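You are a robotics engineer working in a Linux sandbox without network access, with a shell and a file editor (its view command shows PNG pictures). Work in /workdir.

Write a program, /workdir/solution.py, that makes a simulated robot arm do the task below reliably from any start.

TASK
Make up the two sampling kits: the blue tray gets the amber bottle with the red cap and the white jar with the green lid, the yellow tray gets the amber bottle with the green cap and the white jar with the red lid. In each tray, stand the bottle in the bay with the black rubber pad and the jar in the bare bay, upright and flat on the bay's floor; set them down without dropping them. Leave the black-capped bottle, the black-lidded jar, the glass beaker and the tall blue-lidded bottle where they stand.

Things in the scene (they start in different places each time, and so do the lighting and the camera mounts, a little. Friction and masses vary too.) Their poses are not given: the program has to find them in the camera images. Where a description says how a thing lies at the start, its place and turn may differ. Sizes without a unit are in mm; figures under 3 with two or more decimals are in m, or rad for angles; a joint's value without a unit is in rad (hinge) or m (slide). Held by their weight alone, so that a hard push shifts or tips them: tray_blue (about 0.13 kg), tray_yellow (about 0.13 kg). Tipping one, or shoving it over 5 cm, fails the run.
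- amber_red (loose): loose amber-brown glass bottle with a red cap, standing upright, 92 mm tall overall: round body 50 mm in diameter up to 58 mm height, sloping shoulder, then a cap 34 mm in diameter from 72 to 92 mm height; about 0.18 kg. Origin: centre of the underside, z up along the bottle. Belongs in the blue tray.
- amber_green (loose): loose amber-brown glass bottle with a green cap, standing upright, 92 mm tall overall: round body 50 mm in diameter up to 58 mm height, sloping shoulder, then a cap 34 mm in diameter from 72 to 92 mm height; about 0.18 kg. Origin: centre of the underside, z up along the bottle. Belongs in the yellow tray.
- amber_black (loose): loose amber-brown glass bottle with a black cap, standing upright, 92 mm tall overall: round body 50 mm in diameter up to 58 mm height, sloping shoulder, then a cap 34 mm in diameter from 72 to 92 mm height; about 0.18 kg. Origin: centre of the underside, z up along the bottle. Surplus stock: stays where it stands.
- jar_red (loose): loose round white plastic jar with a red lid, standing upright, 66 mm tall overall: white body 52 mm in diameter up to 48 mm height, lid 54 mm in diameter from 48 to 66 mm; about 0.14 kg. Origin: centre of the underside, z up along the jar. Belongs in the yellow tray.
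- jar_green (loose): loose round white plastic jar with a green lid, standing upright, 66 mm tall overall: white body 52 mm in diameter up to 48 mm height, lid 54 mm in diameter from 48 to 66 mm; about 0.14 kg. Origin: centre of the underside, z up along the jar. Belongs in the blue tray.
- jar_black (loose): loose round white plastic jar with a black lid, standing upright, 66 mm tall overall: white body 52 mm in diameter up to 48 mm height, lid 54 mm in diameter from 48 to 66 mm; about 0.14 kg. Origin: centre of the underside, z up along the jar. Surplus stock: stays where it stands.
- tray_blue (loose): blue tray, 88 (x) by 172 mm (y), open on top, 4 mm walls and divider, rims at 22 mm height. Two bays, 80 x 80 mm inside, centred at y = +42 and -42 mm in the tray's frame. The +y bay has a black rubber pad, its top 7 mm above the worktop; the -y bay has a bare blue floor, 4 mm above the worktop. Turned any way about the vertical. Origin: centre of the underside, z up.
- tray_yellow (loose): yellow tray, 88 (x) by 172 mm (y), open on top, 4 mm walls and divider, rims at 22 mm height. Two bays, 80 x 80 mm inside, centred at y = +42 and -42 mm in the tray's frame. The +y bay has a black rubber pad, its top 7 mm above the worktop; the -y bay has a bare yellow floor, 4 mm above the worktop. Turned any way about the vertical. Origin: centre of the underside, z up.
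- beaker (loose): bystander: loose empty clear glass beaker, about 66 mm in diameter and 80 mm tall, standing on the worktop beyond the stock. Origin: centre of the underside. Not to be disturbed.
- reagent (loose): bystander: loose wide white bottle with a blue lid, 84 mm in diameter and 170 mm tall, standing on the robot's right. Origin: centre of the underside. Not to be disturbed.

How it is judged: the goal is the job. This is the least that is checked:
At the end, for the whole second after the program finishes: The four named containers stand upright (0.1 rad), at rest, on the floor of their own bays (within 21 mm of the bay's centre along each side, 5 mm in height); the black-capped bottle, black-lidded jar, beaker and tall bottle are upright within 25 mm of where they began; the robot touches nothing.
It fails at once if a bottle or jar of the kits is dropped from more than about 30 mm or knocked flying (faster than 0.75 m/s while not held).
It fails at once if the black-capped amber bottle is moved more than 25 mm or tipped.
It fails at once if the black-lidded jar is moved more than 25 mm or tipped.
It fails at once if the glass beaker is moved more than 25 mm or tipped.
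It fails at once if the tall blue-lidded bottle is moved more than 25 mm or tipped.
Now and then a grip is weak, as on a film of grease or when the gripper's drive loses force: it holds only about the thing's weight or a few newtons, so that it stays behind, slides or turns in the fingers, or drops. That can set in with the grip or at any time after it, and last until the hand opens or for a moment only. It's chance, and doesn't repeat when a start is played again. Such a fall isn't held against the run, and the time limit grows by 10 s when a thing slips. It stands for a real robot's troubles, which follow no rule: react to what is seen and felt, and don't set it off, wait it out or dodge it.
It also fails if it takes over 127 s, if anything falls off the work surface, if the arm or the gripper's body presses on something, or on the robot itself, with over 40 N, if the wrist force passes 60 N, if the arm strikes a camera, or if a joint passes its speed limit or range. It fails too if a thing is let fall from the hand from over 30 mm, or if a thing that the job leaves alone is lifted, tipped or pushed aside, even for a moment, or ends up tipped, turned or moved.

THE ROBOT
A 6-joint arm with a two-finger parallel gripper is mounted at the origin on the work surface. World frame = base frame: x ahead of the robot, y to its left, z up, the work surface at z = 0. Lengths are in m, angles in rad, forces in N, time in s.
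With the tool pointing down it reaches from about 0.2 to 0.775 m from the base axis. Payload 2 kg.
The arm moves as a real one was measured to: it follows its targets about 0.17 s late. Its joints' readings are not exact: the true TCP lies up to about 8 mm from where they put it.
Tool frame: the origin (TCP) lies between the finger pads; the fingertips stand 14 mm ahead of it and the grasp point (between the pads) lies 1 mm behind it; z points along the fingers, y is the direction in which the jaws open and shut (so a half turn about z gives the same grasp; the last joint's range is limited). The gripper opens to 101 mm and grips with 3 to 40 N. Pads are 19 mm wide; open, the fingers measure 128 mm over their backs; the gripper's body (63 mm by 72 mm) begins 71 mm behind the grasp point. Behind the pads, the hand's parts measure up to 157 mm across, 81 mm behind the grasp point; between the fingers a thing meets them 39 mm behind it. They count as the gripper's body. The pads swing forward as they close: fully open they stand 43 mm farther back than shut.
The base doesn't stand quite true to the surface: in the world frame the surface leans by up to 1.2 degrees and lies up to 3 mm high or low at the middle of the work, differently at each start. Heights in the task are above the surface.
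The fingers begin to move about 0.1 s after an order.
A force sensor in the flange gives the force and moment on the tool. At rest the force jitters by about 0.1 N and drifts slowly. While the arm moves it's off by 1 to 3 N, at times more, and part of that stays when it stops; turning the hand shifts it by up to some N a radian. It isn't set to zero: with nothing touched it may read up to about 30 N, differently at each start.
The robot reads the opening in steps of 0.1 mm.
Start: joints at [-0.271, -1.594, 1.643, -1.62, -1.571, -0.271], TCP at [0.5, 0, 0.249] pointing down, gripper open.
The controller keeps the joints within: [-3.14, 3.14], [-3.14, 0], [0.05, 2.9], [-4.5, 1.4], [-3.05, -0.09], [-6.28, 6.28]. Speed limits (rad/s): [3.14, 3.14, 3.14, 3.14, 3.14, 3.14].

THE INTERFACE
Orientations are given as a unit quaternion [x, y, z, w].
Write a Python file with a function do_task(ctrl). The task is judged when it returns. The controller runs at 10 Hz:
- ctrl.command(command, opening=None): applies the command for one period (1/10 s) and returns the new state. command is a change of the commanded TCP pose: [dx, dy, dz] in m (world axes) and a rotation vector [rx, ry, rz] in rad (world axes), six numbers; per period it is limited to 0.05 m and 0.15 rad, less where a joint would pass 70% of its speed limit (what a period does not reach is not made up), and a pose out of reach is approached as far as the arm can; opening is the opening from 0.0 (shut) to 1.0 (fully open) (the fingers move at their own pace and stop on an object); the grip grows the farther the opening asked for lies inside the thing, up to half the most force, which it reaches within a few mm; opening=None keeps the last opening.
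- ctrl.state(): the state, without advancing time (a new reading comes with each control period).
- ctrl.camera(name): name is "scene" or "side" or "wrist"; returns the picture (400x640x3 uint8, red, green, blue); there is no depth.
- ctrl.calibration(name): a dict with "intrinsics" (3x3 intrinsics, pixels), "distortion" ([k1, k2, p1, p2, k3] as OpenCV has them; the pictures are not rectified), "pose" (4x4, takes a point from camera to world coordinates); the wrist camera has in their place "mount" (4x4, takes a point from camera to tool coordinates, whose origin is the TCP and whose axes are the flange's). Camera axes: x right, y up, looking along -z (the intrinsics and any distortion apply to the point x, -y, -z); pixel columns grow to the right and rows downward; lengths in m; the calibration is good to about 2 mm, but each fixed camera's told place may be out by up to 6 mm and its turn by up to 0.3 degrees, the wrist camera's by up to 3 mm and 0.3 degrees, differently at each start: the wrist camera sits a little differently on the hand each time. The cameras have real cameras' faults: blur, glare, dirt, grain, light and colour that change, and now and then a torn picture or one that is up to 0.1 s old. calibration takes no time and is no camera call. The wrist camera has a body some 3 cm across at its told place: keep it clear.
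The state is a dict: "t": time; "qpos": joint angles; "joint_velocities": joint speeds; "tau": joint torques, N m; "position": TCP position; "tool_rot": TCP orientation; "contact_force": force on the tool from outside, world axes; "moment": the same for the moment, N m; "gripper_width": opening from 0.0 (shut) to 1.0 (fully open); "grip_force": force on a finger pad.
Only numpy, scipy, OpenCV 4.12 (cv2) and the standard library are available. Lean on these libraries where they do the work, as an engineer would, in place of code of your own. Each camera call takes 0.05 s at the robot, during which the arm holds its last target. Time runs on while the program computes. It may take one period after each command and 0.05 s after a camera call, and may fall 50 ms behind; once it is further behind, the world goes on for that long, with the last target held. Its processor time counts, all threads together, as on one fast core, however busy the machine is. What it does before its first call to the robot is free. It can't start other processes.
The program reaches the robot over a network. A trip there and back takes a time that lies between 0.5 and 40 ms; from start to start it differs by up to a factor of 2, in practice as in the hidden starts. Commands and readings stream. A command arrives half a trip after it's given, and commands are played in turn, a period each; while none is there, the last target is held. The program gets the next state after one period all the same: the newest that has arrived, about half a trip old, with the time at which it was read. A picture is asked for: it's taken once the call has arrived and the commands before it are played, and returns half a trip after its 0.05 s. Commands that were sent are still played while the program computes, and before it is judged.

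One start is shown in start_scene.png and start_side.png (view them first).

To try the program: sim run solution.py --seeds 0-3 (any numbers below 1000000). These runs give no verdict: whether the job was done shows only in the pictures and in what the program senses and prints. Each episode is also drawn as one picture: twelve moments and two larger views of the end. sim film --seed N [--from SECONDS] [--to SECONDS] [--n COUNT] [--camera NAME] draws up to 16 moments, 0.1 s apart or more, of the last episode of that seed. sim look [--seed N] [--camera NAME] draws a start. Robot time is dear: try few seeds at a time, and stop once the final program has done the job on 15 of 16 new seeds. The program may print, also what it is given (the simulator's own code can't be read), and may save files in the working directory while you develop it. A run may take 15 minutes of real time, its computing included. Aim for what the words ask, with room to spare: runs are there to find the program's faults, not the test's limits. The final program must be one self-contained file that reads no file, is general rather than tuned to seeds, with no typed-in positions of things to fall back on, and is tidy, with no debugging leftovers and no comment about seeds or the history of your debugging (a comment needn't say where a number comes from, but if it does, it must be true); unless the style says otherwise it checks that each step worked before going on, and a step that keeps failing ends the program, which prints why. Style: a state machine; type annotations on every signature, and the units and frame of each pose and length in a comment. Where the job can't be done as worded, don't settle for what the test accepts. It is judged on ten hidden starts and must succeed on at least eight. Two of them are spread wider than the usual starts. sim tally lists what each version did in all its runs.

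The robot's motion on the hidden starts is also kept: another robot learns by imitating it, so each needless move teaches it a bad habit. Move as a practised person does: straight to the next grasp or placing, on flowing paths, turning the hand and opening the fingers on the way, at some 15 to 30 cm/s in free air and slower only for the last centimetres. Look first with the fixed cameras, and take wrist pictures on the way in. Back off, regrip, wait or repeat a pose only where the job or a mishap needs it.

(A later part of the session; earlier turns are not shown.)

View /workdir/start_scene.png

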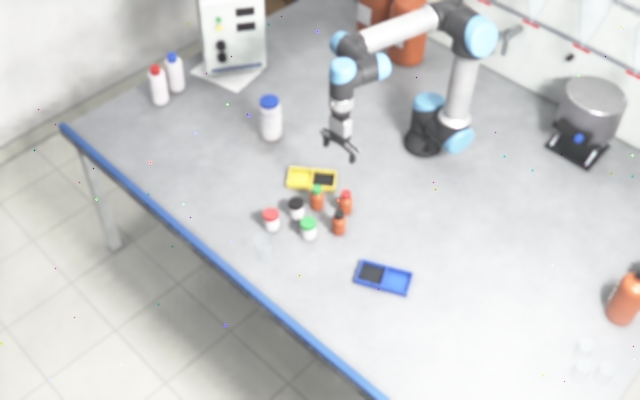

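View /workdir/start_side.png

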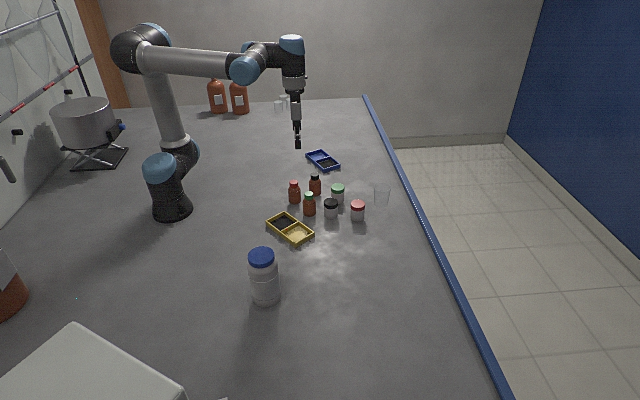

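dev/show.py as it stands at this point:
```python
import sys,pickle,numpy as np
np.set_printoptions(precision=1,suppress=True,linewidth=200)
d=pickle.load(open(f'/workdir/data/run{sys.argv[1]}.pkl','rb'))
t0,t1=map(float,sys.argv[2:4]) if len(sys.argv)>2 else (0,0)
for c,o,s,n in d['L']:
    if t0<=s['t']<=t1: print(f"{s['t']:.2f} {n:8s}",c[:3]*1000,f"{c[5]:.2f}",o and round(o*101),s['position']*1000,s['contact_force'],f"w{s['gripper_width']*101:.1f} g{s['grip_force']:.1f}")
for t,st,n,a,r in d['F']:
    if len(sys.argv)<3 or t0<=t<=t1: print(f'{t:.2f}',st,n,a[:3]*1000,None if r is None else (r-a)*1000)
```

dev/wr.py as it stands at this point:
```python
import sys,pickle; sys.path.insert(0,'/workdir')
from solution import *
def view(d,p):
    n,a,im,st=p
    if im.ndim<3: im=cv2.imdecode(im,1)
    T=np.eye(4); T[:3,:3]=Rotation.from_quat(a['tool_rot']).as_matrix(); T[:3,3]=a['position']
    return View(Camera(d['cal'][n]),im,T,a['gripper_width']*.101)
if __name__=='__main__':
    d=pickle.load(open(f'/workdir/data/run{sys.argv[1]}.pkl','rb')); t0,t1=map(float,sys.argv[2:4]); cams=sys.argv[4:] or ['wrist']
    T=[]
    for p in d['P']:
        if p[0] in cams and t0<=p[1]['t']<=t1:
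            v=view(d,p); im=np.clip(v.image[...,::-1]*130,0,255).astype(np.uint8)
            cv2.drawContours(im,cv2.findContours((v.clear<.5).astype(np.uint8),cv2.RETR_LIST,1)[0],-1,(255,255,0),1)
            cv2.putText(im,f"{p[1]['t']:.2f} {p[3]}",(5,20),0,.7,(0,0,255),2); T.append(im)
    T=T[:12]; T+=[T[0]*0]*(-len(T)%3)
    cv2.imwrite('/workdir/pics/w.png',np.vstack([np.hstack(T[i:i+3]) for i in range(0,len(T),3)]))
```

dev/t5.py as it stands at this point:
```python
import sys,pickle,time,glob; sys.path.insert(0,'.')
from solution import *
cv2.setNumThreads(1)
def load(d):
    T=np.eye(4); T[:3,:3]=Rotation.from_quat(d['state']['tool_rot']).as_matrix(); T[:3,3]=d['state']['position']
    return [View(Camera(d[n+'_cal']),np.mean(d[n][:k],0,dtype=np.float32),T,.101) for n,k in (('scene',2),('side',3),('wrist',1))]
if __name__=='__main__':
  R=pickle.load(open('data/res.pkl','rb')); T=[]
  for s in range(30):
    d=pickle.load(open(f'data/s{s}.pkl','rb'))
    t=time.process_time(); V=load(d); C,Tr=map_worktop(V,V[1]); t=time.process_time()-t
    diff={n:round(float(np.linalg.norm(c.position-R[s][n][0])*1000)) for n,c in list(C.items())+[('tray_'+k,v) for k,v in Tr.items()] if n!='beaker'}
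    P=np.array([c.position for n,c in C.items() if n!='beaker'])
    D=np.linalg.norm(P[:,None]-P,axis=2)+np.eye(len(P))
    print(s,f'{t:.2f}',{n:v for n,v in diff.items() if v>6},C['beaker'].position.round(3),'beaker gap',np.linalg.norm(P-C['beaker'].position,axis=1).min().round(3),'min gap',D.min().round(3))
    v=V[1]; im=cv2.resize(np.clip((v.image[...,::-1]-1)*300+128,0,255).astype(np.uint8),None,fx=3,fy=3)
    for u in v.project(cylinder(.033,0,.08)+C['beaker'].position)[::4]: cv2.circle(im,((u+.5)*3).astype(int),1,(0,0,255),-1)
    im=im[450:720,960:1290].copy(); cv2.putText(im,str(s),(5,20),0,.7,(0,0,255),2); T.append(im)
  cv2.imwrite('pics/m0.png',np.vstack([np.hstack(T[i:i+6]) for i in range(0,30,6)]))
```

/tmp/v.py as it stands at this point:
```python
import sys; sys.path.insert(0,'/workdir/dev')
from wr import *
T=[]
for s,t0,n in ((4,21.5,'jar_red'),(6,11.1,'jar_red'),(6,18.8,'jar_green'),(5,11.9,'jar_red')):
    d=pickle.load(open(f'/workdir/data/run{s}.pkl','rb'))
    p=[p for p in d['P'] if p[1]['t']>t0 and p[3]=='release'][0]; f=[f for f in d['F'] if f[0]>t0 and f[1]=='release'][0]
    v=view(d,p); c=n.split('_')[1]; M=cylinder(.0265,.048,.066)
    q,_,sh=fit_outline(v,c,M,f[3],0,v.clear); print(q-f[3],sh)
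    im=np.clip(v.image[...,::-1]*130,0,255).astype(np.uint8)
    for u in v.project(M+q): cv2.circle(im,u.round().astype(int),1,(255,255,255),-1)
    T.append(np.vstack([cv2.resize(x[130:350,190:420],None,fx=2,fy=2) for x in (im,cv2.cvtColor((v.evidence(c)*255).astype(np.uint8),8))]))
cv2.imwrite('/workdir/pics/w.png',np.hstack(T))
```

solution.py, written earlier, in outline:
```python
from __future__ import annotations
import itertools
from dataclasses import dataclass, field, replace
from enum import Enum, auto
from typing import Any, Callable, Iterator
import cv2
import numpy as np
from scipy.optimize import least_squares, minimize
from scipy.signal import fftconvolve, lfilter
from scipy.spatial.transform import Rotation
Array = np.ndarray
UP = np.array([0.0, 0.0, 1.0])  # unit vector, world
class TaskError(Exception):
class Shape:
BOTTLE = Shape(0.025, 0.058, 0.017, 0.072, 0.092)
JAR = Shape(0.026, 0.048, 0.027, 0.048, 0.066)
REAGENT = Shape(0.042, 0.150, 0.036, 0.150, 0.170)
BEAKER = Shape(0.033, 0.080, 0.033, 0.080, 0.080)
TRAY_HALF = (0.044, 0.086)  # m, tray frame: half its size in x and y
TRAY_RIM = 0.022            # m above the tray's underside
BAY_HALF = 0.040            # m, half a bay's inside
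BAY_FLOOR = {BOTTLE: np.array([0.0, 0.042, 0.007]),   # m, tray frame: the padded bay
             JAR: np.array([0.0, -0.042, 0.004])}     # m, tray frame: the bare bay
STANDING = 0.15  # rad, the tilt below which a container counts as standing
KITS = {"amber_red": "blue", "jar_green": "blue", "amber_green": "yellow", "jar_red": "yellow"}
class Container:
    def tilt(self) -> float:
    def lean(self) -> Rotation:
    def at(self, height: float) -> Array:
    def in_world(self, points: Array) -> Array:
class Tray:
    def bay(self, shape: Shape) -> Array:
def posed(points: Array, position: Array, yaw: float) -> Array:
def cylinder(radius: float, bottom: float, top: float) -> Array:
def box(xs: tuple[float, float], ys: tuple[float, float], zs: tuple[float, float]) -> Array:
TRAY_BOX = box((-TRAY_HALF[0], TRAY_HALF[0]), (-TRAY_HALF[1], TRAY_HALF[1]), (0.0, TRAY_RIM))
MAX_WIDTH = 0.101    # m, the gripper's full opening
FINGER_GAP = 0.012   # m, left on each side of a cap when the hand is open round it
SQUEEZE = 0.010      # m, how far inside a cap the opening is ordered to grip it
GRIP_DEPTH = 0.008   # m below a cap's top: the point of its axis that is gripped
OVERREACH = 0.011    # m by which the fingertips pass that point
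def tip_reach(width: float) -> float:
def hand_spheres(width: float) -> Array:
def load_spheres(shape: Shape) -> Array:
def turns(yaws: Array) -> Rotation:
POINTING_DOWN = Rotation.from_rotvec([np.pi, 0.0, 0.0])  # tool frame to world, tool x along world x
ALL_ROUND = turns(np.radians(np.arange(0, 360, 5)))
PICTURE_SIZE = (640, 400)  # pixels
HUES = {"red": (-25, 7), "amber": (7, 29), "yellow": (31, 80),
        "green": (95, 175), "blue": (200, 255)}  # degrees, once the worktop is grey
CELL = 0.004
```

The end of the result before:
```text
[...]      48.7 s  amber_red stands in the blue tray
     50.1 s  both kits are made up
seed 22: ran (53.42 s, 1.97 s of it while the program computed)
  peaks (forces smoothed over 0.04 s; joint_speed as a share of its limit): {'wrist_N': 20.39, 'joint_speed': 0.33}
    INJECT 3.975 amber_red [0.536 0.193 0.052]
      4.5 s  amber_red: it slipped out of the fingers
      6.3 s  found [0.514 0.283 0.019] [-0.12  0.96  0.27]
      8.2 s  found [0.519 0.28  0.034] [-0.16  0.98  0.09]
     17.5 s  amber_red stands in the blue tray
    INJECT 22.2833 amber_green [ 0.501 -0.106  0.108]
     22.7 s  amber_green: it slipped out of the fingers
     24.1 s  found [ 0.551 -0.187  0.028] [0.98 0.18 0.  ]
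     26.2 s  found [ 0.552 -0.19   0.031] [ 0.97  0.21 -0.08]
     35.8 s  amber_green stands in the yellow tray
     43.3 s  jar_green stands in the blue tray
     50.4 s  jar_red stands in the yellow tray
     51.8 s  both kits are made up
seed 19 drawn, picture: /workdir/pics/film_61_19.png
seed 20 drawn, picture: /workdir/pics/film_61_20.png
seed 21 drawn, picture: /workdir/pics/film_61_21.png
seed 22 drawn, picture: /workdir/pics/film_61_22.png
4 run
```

```bash
cd /workdir; python3 dev/show.py 20 27.6 29.9; python3 dev/show.py 20 47 48.8; python3 dev/wr.py 20 26 43
```

View /workdir/pics/w.png

View /workdir/pics/film_61_19.png

```text
27.69 reach    [ 0.  -3.9 -1.2] 0.05 78 [504.2  33.1  90.4] [14.2 -9.   3.6] w78.0 g0.0
27.79 reach    [ 0.  -3.7 -1.4] 0.05 78 [504.1  28.7  90. ] [14.  -8.4  3.5] w78.0 g0.0
27.89 reach    [ 0.  -3.1 -3.1] 0.04 78 [504.1  24.7  88.8] [14.7 -9.1  2.3] w78.0 g0.0
27.99 reach    [ 0.  -2.5 -5.3] 0.03 78 [504.1  21.2  86.6] [14.9 -9.6  1.9] w78.0 g0.0
28.09 reach    [ 0.  -1.8 -8.1] 0.02 78 [504.2  18.3  82.5] [15.6 -9.9  3.4] w78.0 g0.0
28.19 reach    [  0.   -0.9 -10.4] 0.01 78 [504.2  16.1  76.1] [ 15.5 -10.5   3.4] w78.0 g0.0
28.34 reach    [ -0.6  -0.1 -11.5] 0.00 78 [504.1  14.3  64.6] [ 16.1 -10.    1.9] w78.0 g0.0
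28.44 reach    [ 0.   0.  -8.2] -0.00 78 [503.9  13.8  56.2] [14.9 -8.6  2.7] w78.0 g0.0
28.54 reach    [ 0.   0.  -6.3] -0.00 78 [503.6  13.7  47.6] [14.3 -9.4  2.3] w78.0 g0.0
28.69 reach    [ 0.  0. -5.] 0.00 78 [503.5  13.6  38.1] [14.6 -9.9  2.7] w78.0 g0.0
28.79 reach    [ 0.   0.  -3.1] 0.00 78 [503.5  13.6  33.6] [14.3 -9.5  2.3] w78.0 g0.0
28.89 reach    [ 0.  0. -3.] 0.00 78 [503.5  13.6  29.7] [15.3 -9.8  2.6] w78.0 g0.0
28.99 grip     [0. 0. 0.] 0.00 44 [503.5  13.7  26.6] [ 14.8 -10.2   2.3] w78.0 g0.0
29.09 grip     [0. 0. 0.] 0.00 44 [503.5  13.7  25. ] [14.6 -9.1  1.8] w66.7 g0.0
29.19 grip     [0. 0. 0.] 0.00 44 [503.5  13.6  24.4] [ 14.6 -10.    2.1] w53.9 g1.6
29.29 grip     [0. 0. 0.] 0.00 44 [503.4  13.8  24.5] [14.1 -9.5  6.6] w53.3 g21.1
29.44 carry    [ 0.   0.  11.2] 0.00 44 [503.4  13.7  25. ] [14.5 -9.7  0.6] w53.8 g7.2
29.54 carry    [ 0.   0.  18.7] 0.00 44 [503.4  13.7  31.1] [15.1 -9.8 -0.2] w53.8 g5.5
29.64 carry    [-0.2  0.3 20.7] 0.00 44 [503.5  13.7  44.3] [ 15.  -10.2   1.8] w51.4 g5.8
29.74 carry    [-0.9  1.4 16.5] 0.02 44 [503.6  13.7  61.8] [14.6 -9.2  2.2] w44.0 g0.0
29.84 recover  [0. 0. 0.] 0.00 78 [503.3  14.4  78.3] [14.4 -9.3  2.5] w44.0 g0.0
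28.19 reach jar_red [471.4  56.2  29.5] [-1.  -0.3 -2.4  6.1  5.  13.6]
28.54 reach jar_red [470.4  55.9  27. ] [-0.   0.6 -1.9 -5.2 -3.8  8.8]
29.29 grip jar_red [469.9  55.5  26.5] [-1.3  2.8 -6.7  2.9  3.3 18.9]
47.06 grip     [0. 0. 0.] 0.00 24 [ 472.5 -118.9   86.3] [19.6 -7.2  3.2] w46.6 g0.0
47.16 grip     [0. 0. 0.] 0.00 24 [ 472.6 -119.    85.7] [20.2 -7.8  7.3] w34.0 g3.6
47.26 grip     [0. 0. 0.] 0.00 24 [ 472.7 -119.1   85.9] [17.6 -6.5 11.4] w33.3 g17.2
47.36 carry    [0.  0.  8.6] 0.00 24 [ 472.6 -119.    86.2] [20.3 -8.1  2.1] w33.3 g17.9
47.46 carry    [ 1.3 -1.4 16. ] 0.00 24 [ 472.4 -119.    90.7] [18.9 -7.6  0.9] w33.6 g9.2
47.56 carry    [ 11.3 -12.2  11.8] 0.00 24 [ 473.9 -120.4  101.3] [19.  -7.1  2. ] w33.1 g9.0
47.66 carry    [ 13.6 -14.6   5.6] 0.00 24 [ 480.6 -127.3  113.1] [18.2 -6.2  3.8] w24.7 g0.0
47.76 recover  [0. 0. 0.] 0.00 58 [ 490.5 -137.9  121.8] [20.9 -8.5  3.8] w24.0 g0.0
47.86 recover  [0. 0. 0.] 0.00 58 [ 495.8 -143.9  125.4] [19.8 -6.8  2.9] w35.5 g0.0
47.96 recover  [0. 0. 0.] 0.00 58 [ 497.8 -146.1  126.7] [19.2 -8.   3.2] w48.1 g0.0
48.06 recover  [0. 0. 0.] 0.00 58 [ 498.4 -146.9  127.1] [18.9 -7.8  3. ] w57.8 g0.0
48.16 recover  [0. 0. 0.] 0.00 58 [ 498.7 -147.1  127.3] [19.3 -7.5  2.7] w58.0 g0.0
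48.31 reach    [0.  0.  7.7] 0.00 58 [ 498.6 -147.1  127.8] [19.  -7.6  2.6] w58.0 g0.0
48.41 reach    [-0.2  0.2 15.6] 0.00 58 [ 498.6 -147.1  132.2] [18.1 -7.4  1.3] w58.0 g0.0
48.51 reach    [-8.4 10.8  5.4] 0.00 58 [ 498.2 -146.4  142. ] [20.1 -8.3  3.5] w58.0 g0.0
48.66 reach    [ -6.5   8.5 -14.1] 0.00 58 [ 492.6 -138.9  151.8] [20.1 -8.2  4.5] w58.0 g0.0
48.76 reach    [ -2.4   3.1 -14. ] 0.00 58 [ 487.9 -132.8  146.9] [19.8 -7.6  3.6] w58.0 g0.0
48.16 recover amber_red [ 473.6 -120.3    1.7] [ 7.  -3.6 -1.3  0.   0.   0. ]
48.51 reach amber_red [ 480.7 -123.8    0.4] [-0.1  0.2 -0.3  0.   0.   0. ]
48.76 reach amber_red [ 480.6 -123.6    0.1] [ 0.2 -0.5  0.8  0.   0.   0. ]
```

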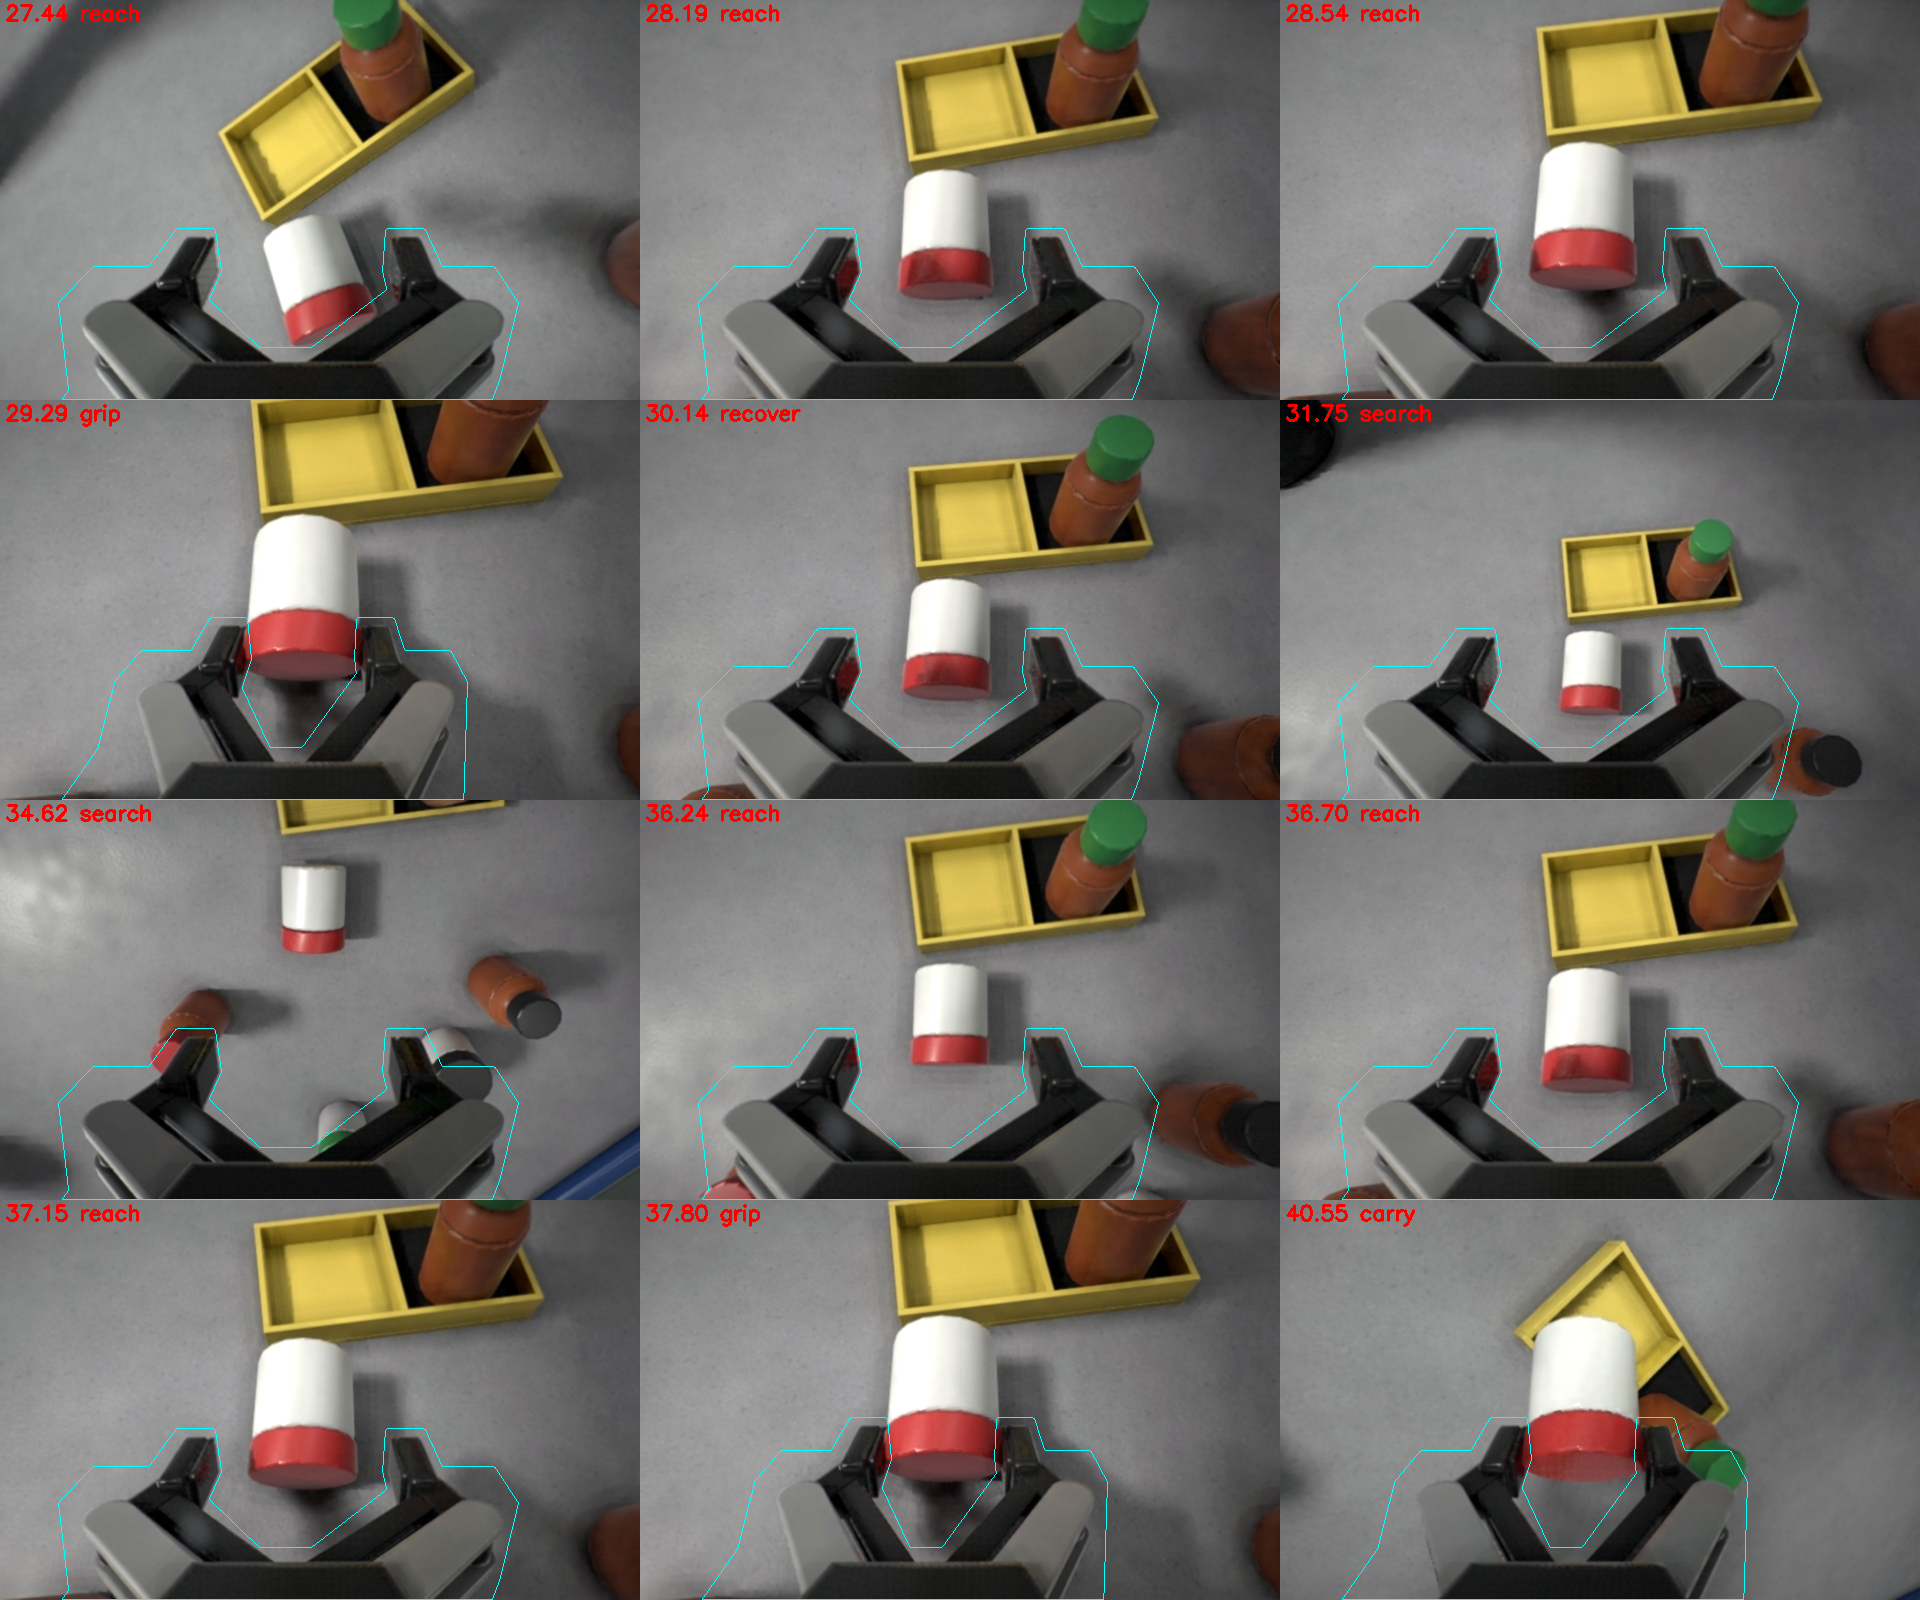

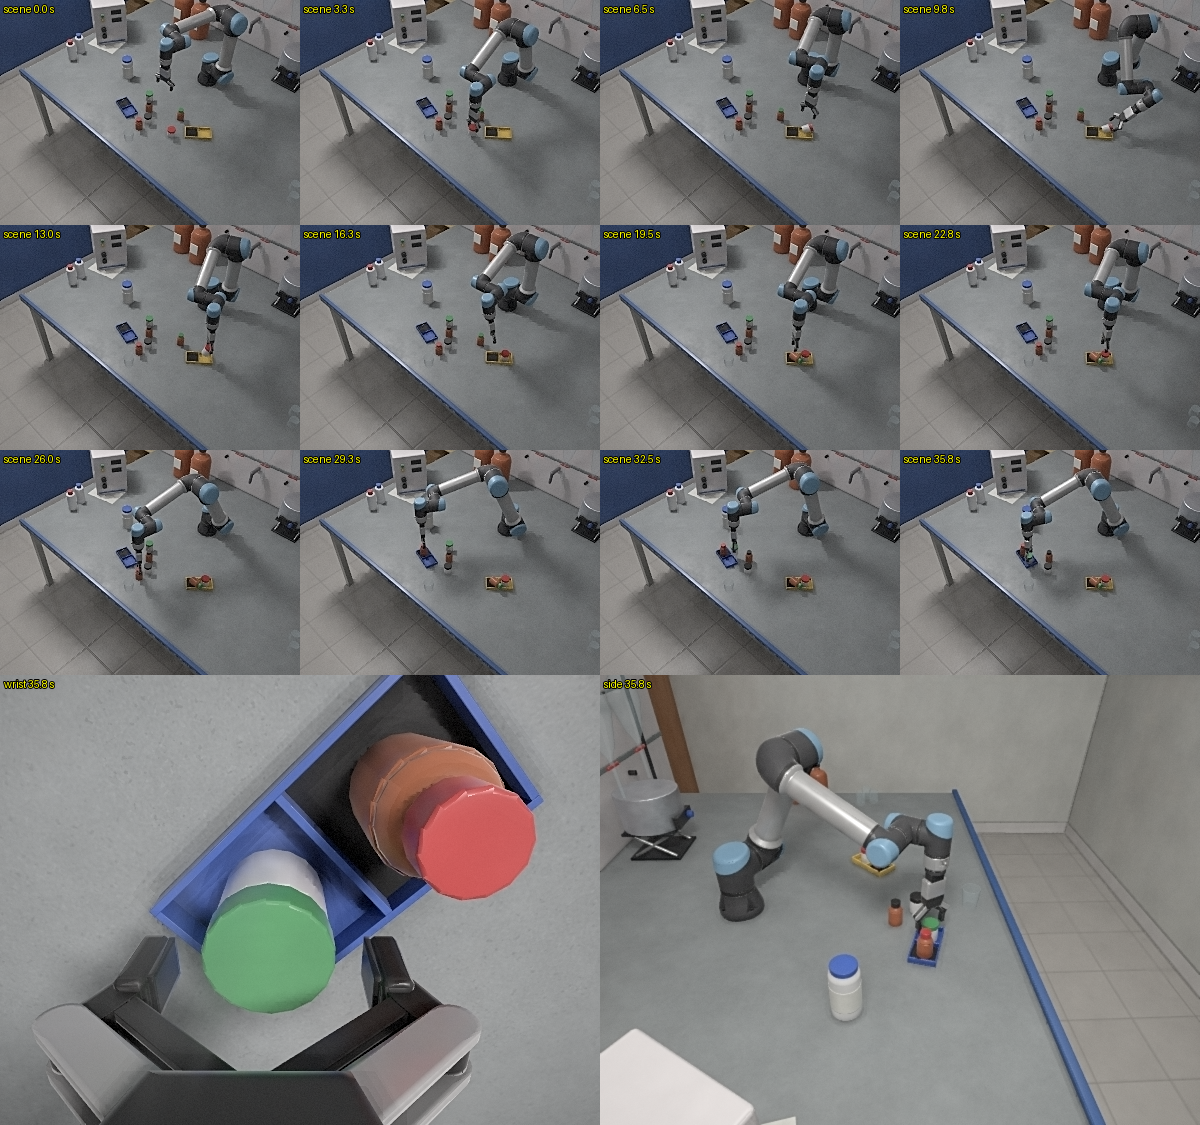

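```bash
cd /workdir; cat > /tmp/v.py <<'E'
import sys; sys.path.insert(0,'/workdir/dev')
from wr import *
import solution,time
cv2.setNumThreads(1)
out=[];ts=[]
for s in list(range(4,8))+list(range(9,23)):
    d=pickle.load(open(f'/workdir/data/run{s}.pkl','rb')); row=[]
    for p in d['P']:
        if p[3]!='release': continue
        f=[f for f in d['F'] if abs(f[0]-p[1]['t'])<1e-6 and f[1]=='release'][0]
        n=f[2]; c=Container(n,BOTTLE if n[0]=='a' else JAR,n.split('_')[1],f[3][:3])
        t=time.process_time(); r=locate_cap(view(d,p),c,True); ts.append(time.process_time()-t)
        row.append(None if r is None else f"{n[0]}{r.tilt:.2f}/{np.linalg.norm(r.at(c.shape.height)-c.at(c.shape.height))*1000:.0f}")
    print(s,row)
print(np.mean(ts),np.max(ts))
from t5 import load
op=solution.peak; S=[]
oe=solution.explain
def ex(views,c):
    if c.shape is not REAGENT:
        sc=container_score(views,c.shape,c.colour); S.append((c.name,op(sc,SEARCHED&~farther_than(.01,c.position))[1],op(sc,SEARCHED&farther_than(.05,c.position))[1]))
    oe(views,c)
solution.explain=ex
for s in range(30):
    V=load(pickle.load(open(f'/workdir/data/s{s}.pkl','rb'))); map_worktop(V,V[1])
for n in sorted({x[0] for x in S}):
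    a=np.array([x[1:] for x in S if x[0]==n]); print(n,np.sort(a[:,0])[:3].round(2),'margin',np.sort(a[:,0]-a[:,1])[:4].round(2))
E
OMP_NUM_THREADS=1 python3 /tmp/v.py; grep inspect /tmp/o.txt | awk '{printf "%s ",$5}'
```

```text
4 ['j0.21/3', 'a0.11/2', 'a0.05/4', 'j0.01/3', 'j0.01/3']
5 ['a0.15/3', 'j0.03/3', 'j0.04/1', 'a0.09/3']
6 ['a0.08/3', 'j0.01/4', 'j0.01/4', 'j0.04/4', 'j0.06/4', 'a0.42/4']
7 ['a0.17/8', 'j0.03/2', 'j0.08/2', 'a0.13/3']
9 ['j0.02/1', 'a0.04/2', 'j0.01/3', 'a0.10/4']
10 ['a0.15/4', 'j0.02/3', 'a0.08/4', 'j0.02/1']
11 ['j0.03/3', 'a0.05/1', 'a0.15/4', 'j0.07/3']
12 ['a0.02/2', 'j0.02/2', 'a0.11/3', 'j0.07/2']
13 ['j0.03/3', 'a0.11/3', 'a0.16/5', 'j0.04/2']
14 ['j0.04/1', 'a0.19/10', 'j0.08/2', 'a0.19/4']
15 ['j0.06/2', 'a0.15/4', 'j0.05/2', 'a0.26/12']
16 ['j0.03/2', 'j0.03/2', 'a0.27/4', 'a0.05/3']
17 ['j0.04/1', 'a0.13/3', 'j0.03/3', 'a0.10/2']
18 ['a0.07/1', 'j0.03/3', 'a0.05/1', 'j0.06/2']
19 ['j0.06/2', 'a0.04/5', 'j0.06/2']
20 ['a0.03/5', 'j0.04/1', 'a0.22/8', 'j0.02/2']
21 ['j0.04/2', 'j0.07/4', 'a0.25/9', 'a0.01/7']
22 ['a0.01/5', 'a0.03/5', 'j0.04/1', 'j0.03/1']
0.028313064959459483 0.05212054399999999
amber_black [0.96 1.18 1.27] margin [0.67 0.85 0.87 1.03]
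amber_green [1.67 1.74 1.8 ] margin [1.21 1.29 1.29 1.31]
amber_red [1.48 1.91 1.96] margin [0.96 1.27 1.38 1.39]
jar_black [0.5  0.61 0.67] margin [0.02 0.07 0.16 0.16]
jar_green [1.37 1.4  1.44] margin [1.28 1.31 1.36 1.44]
jar_red [1.6  1.69 1.71] margin [1.13 1.27 1.36 1.41]
2.69 2.53 1.88 1.48 2.35 1.75 1.72 1.42 1.02 0.96 1.78 2.18
```

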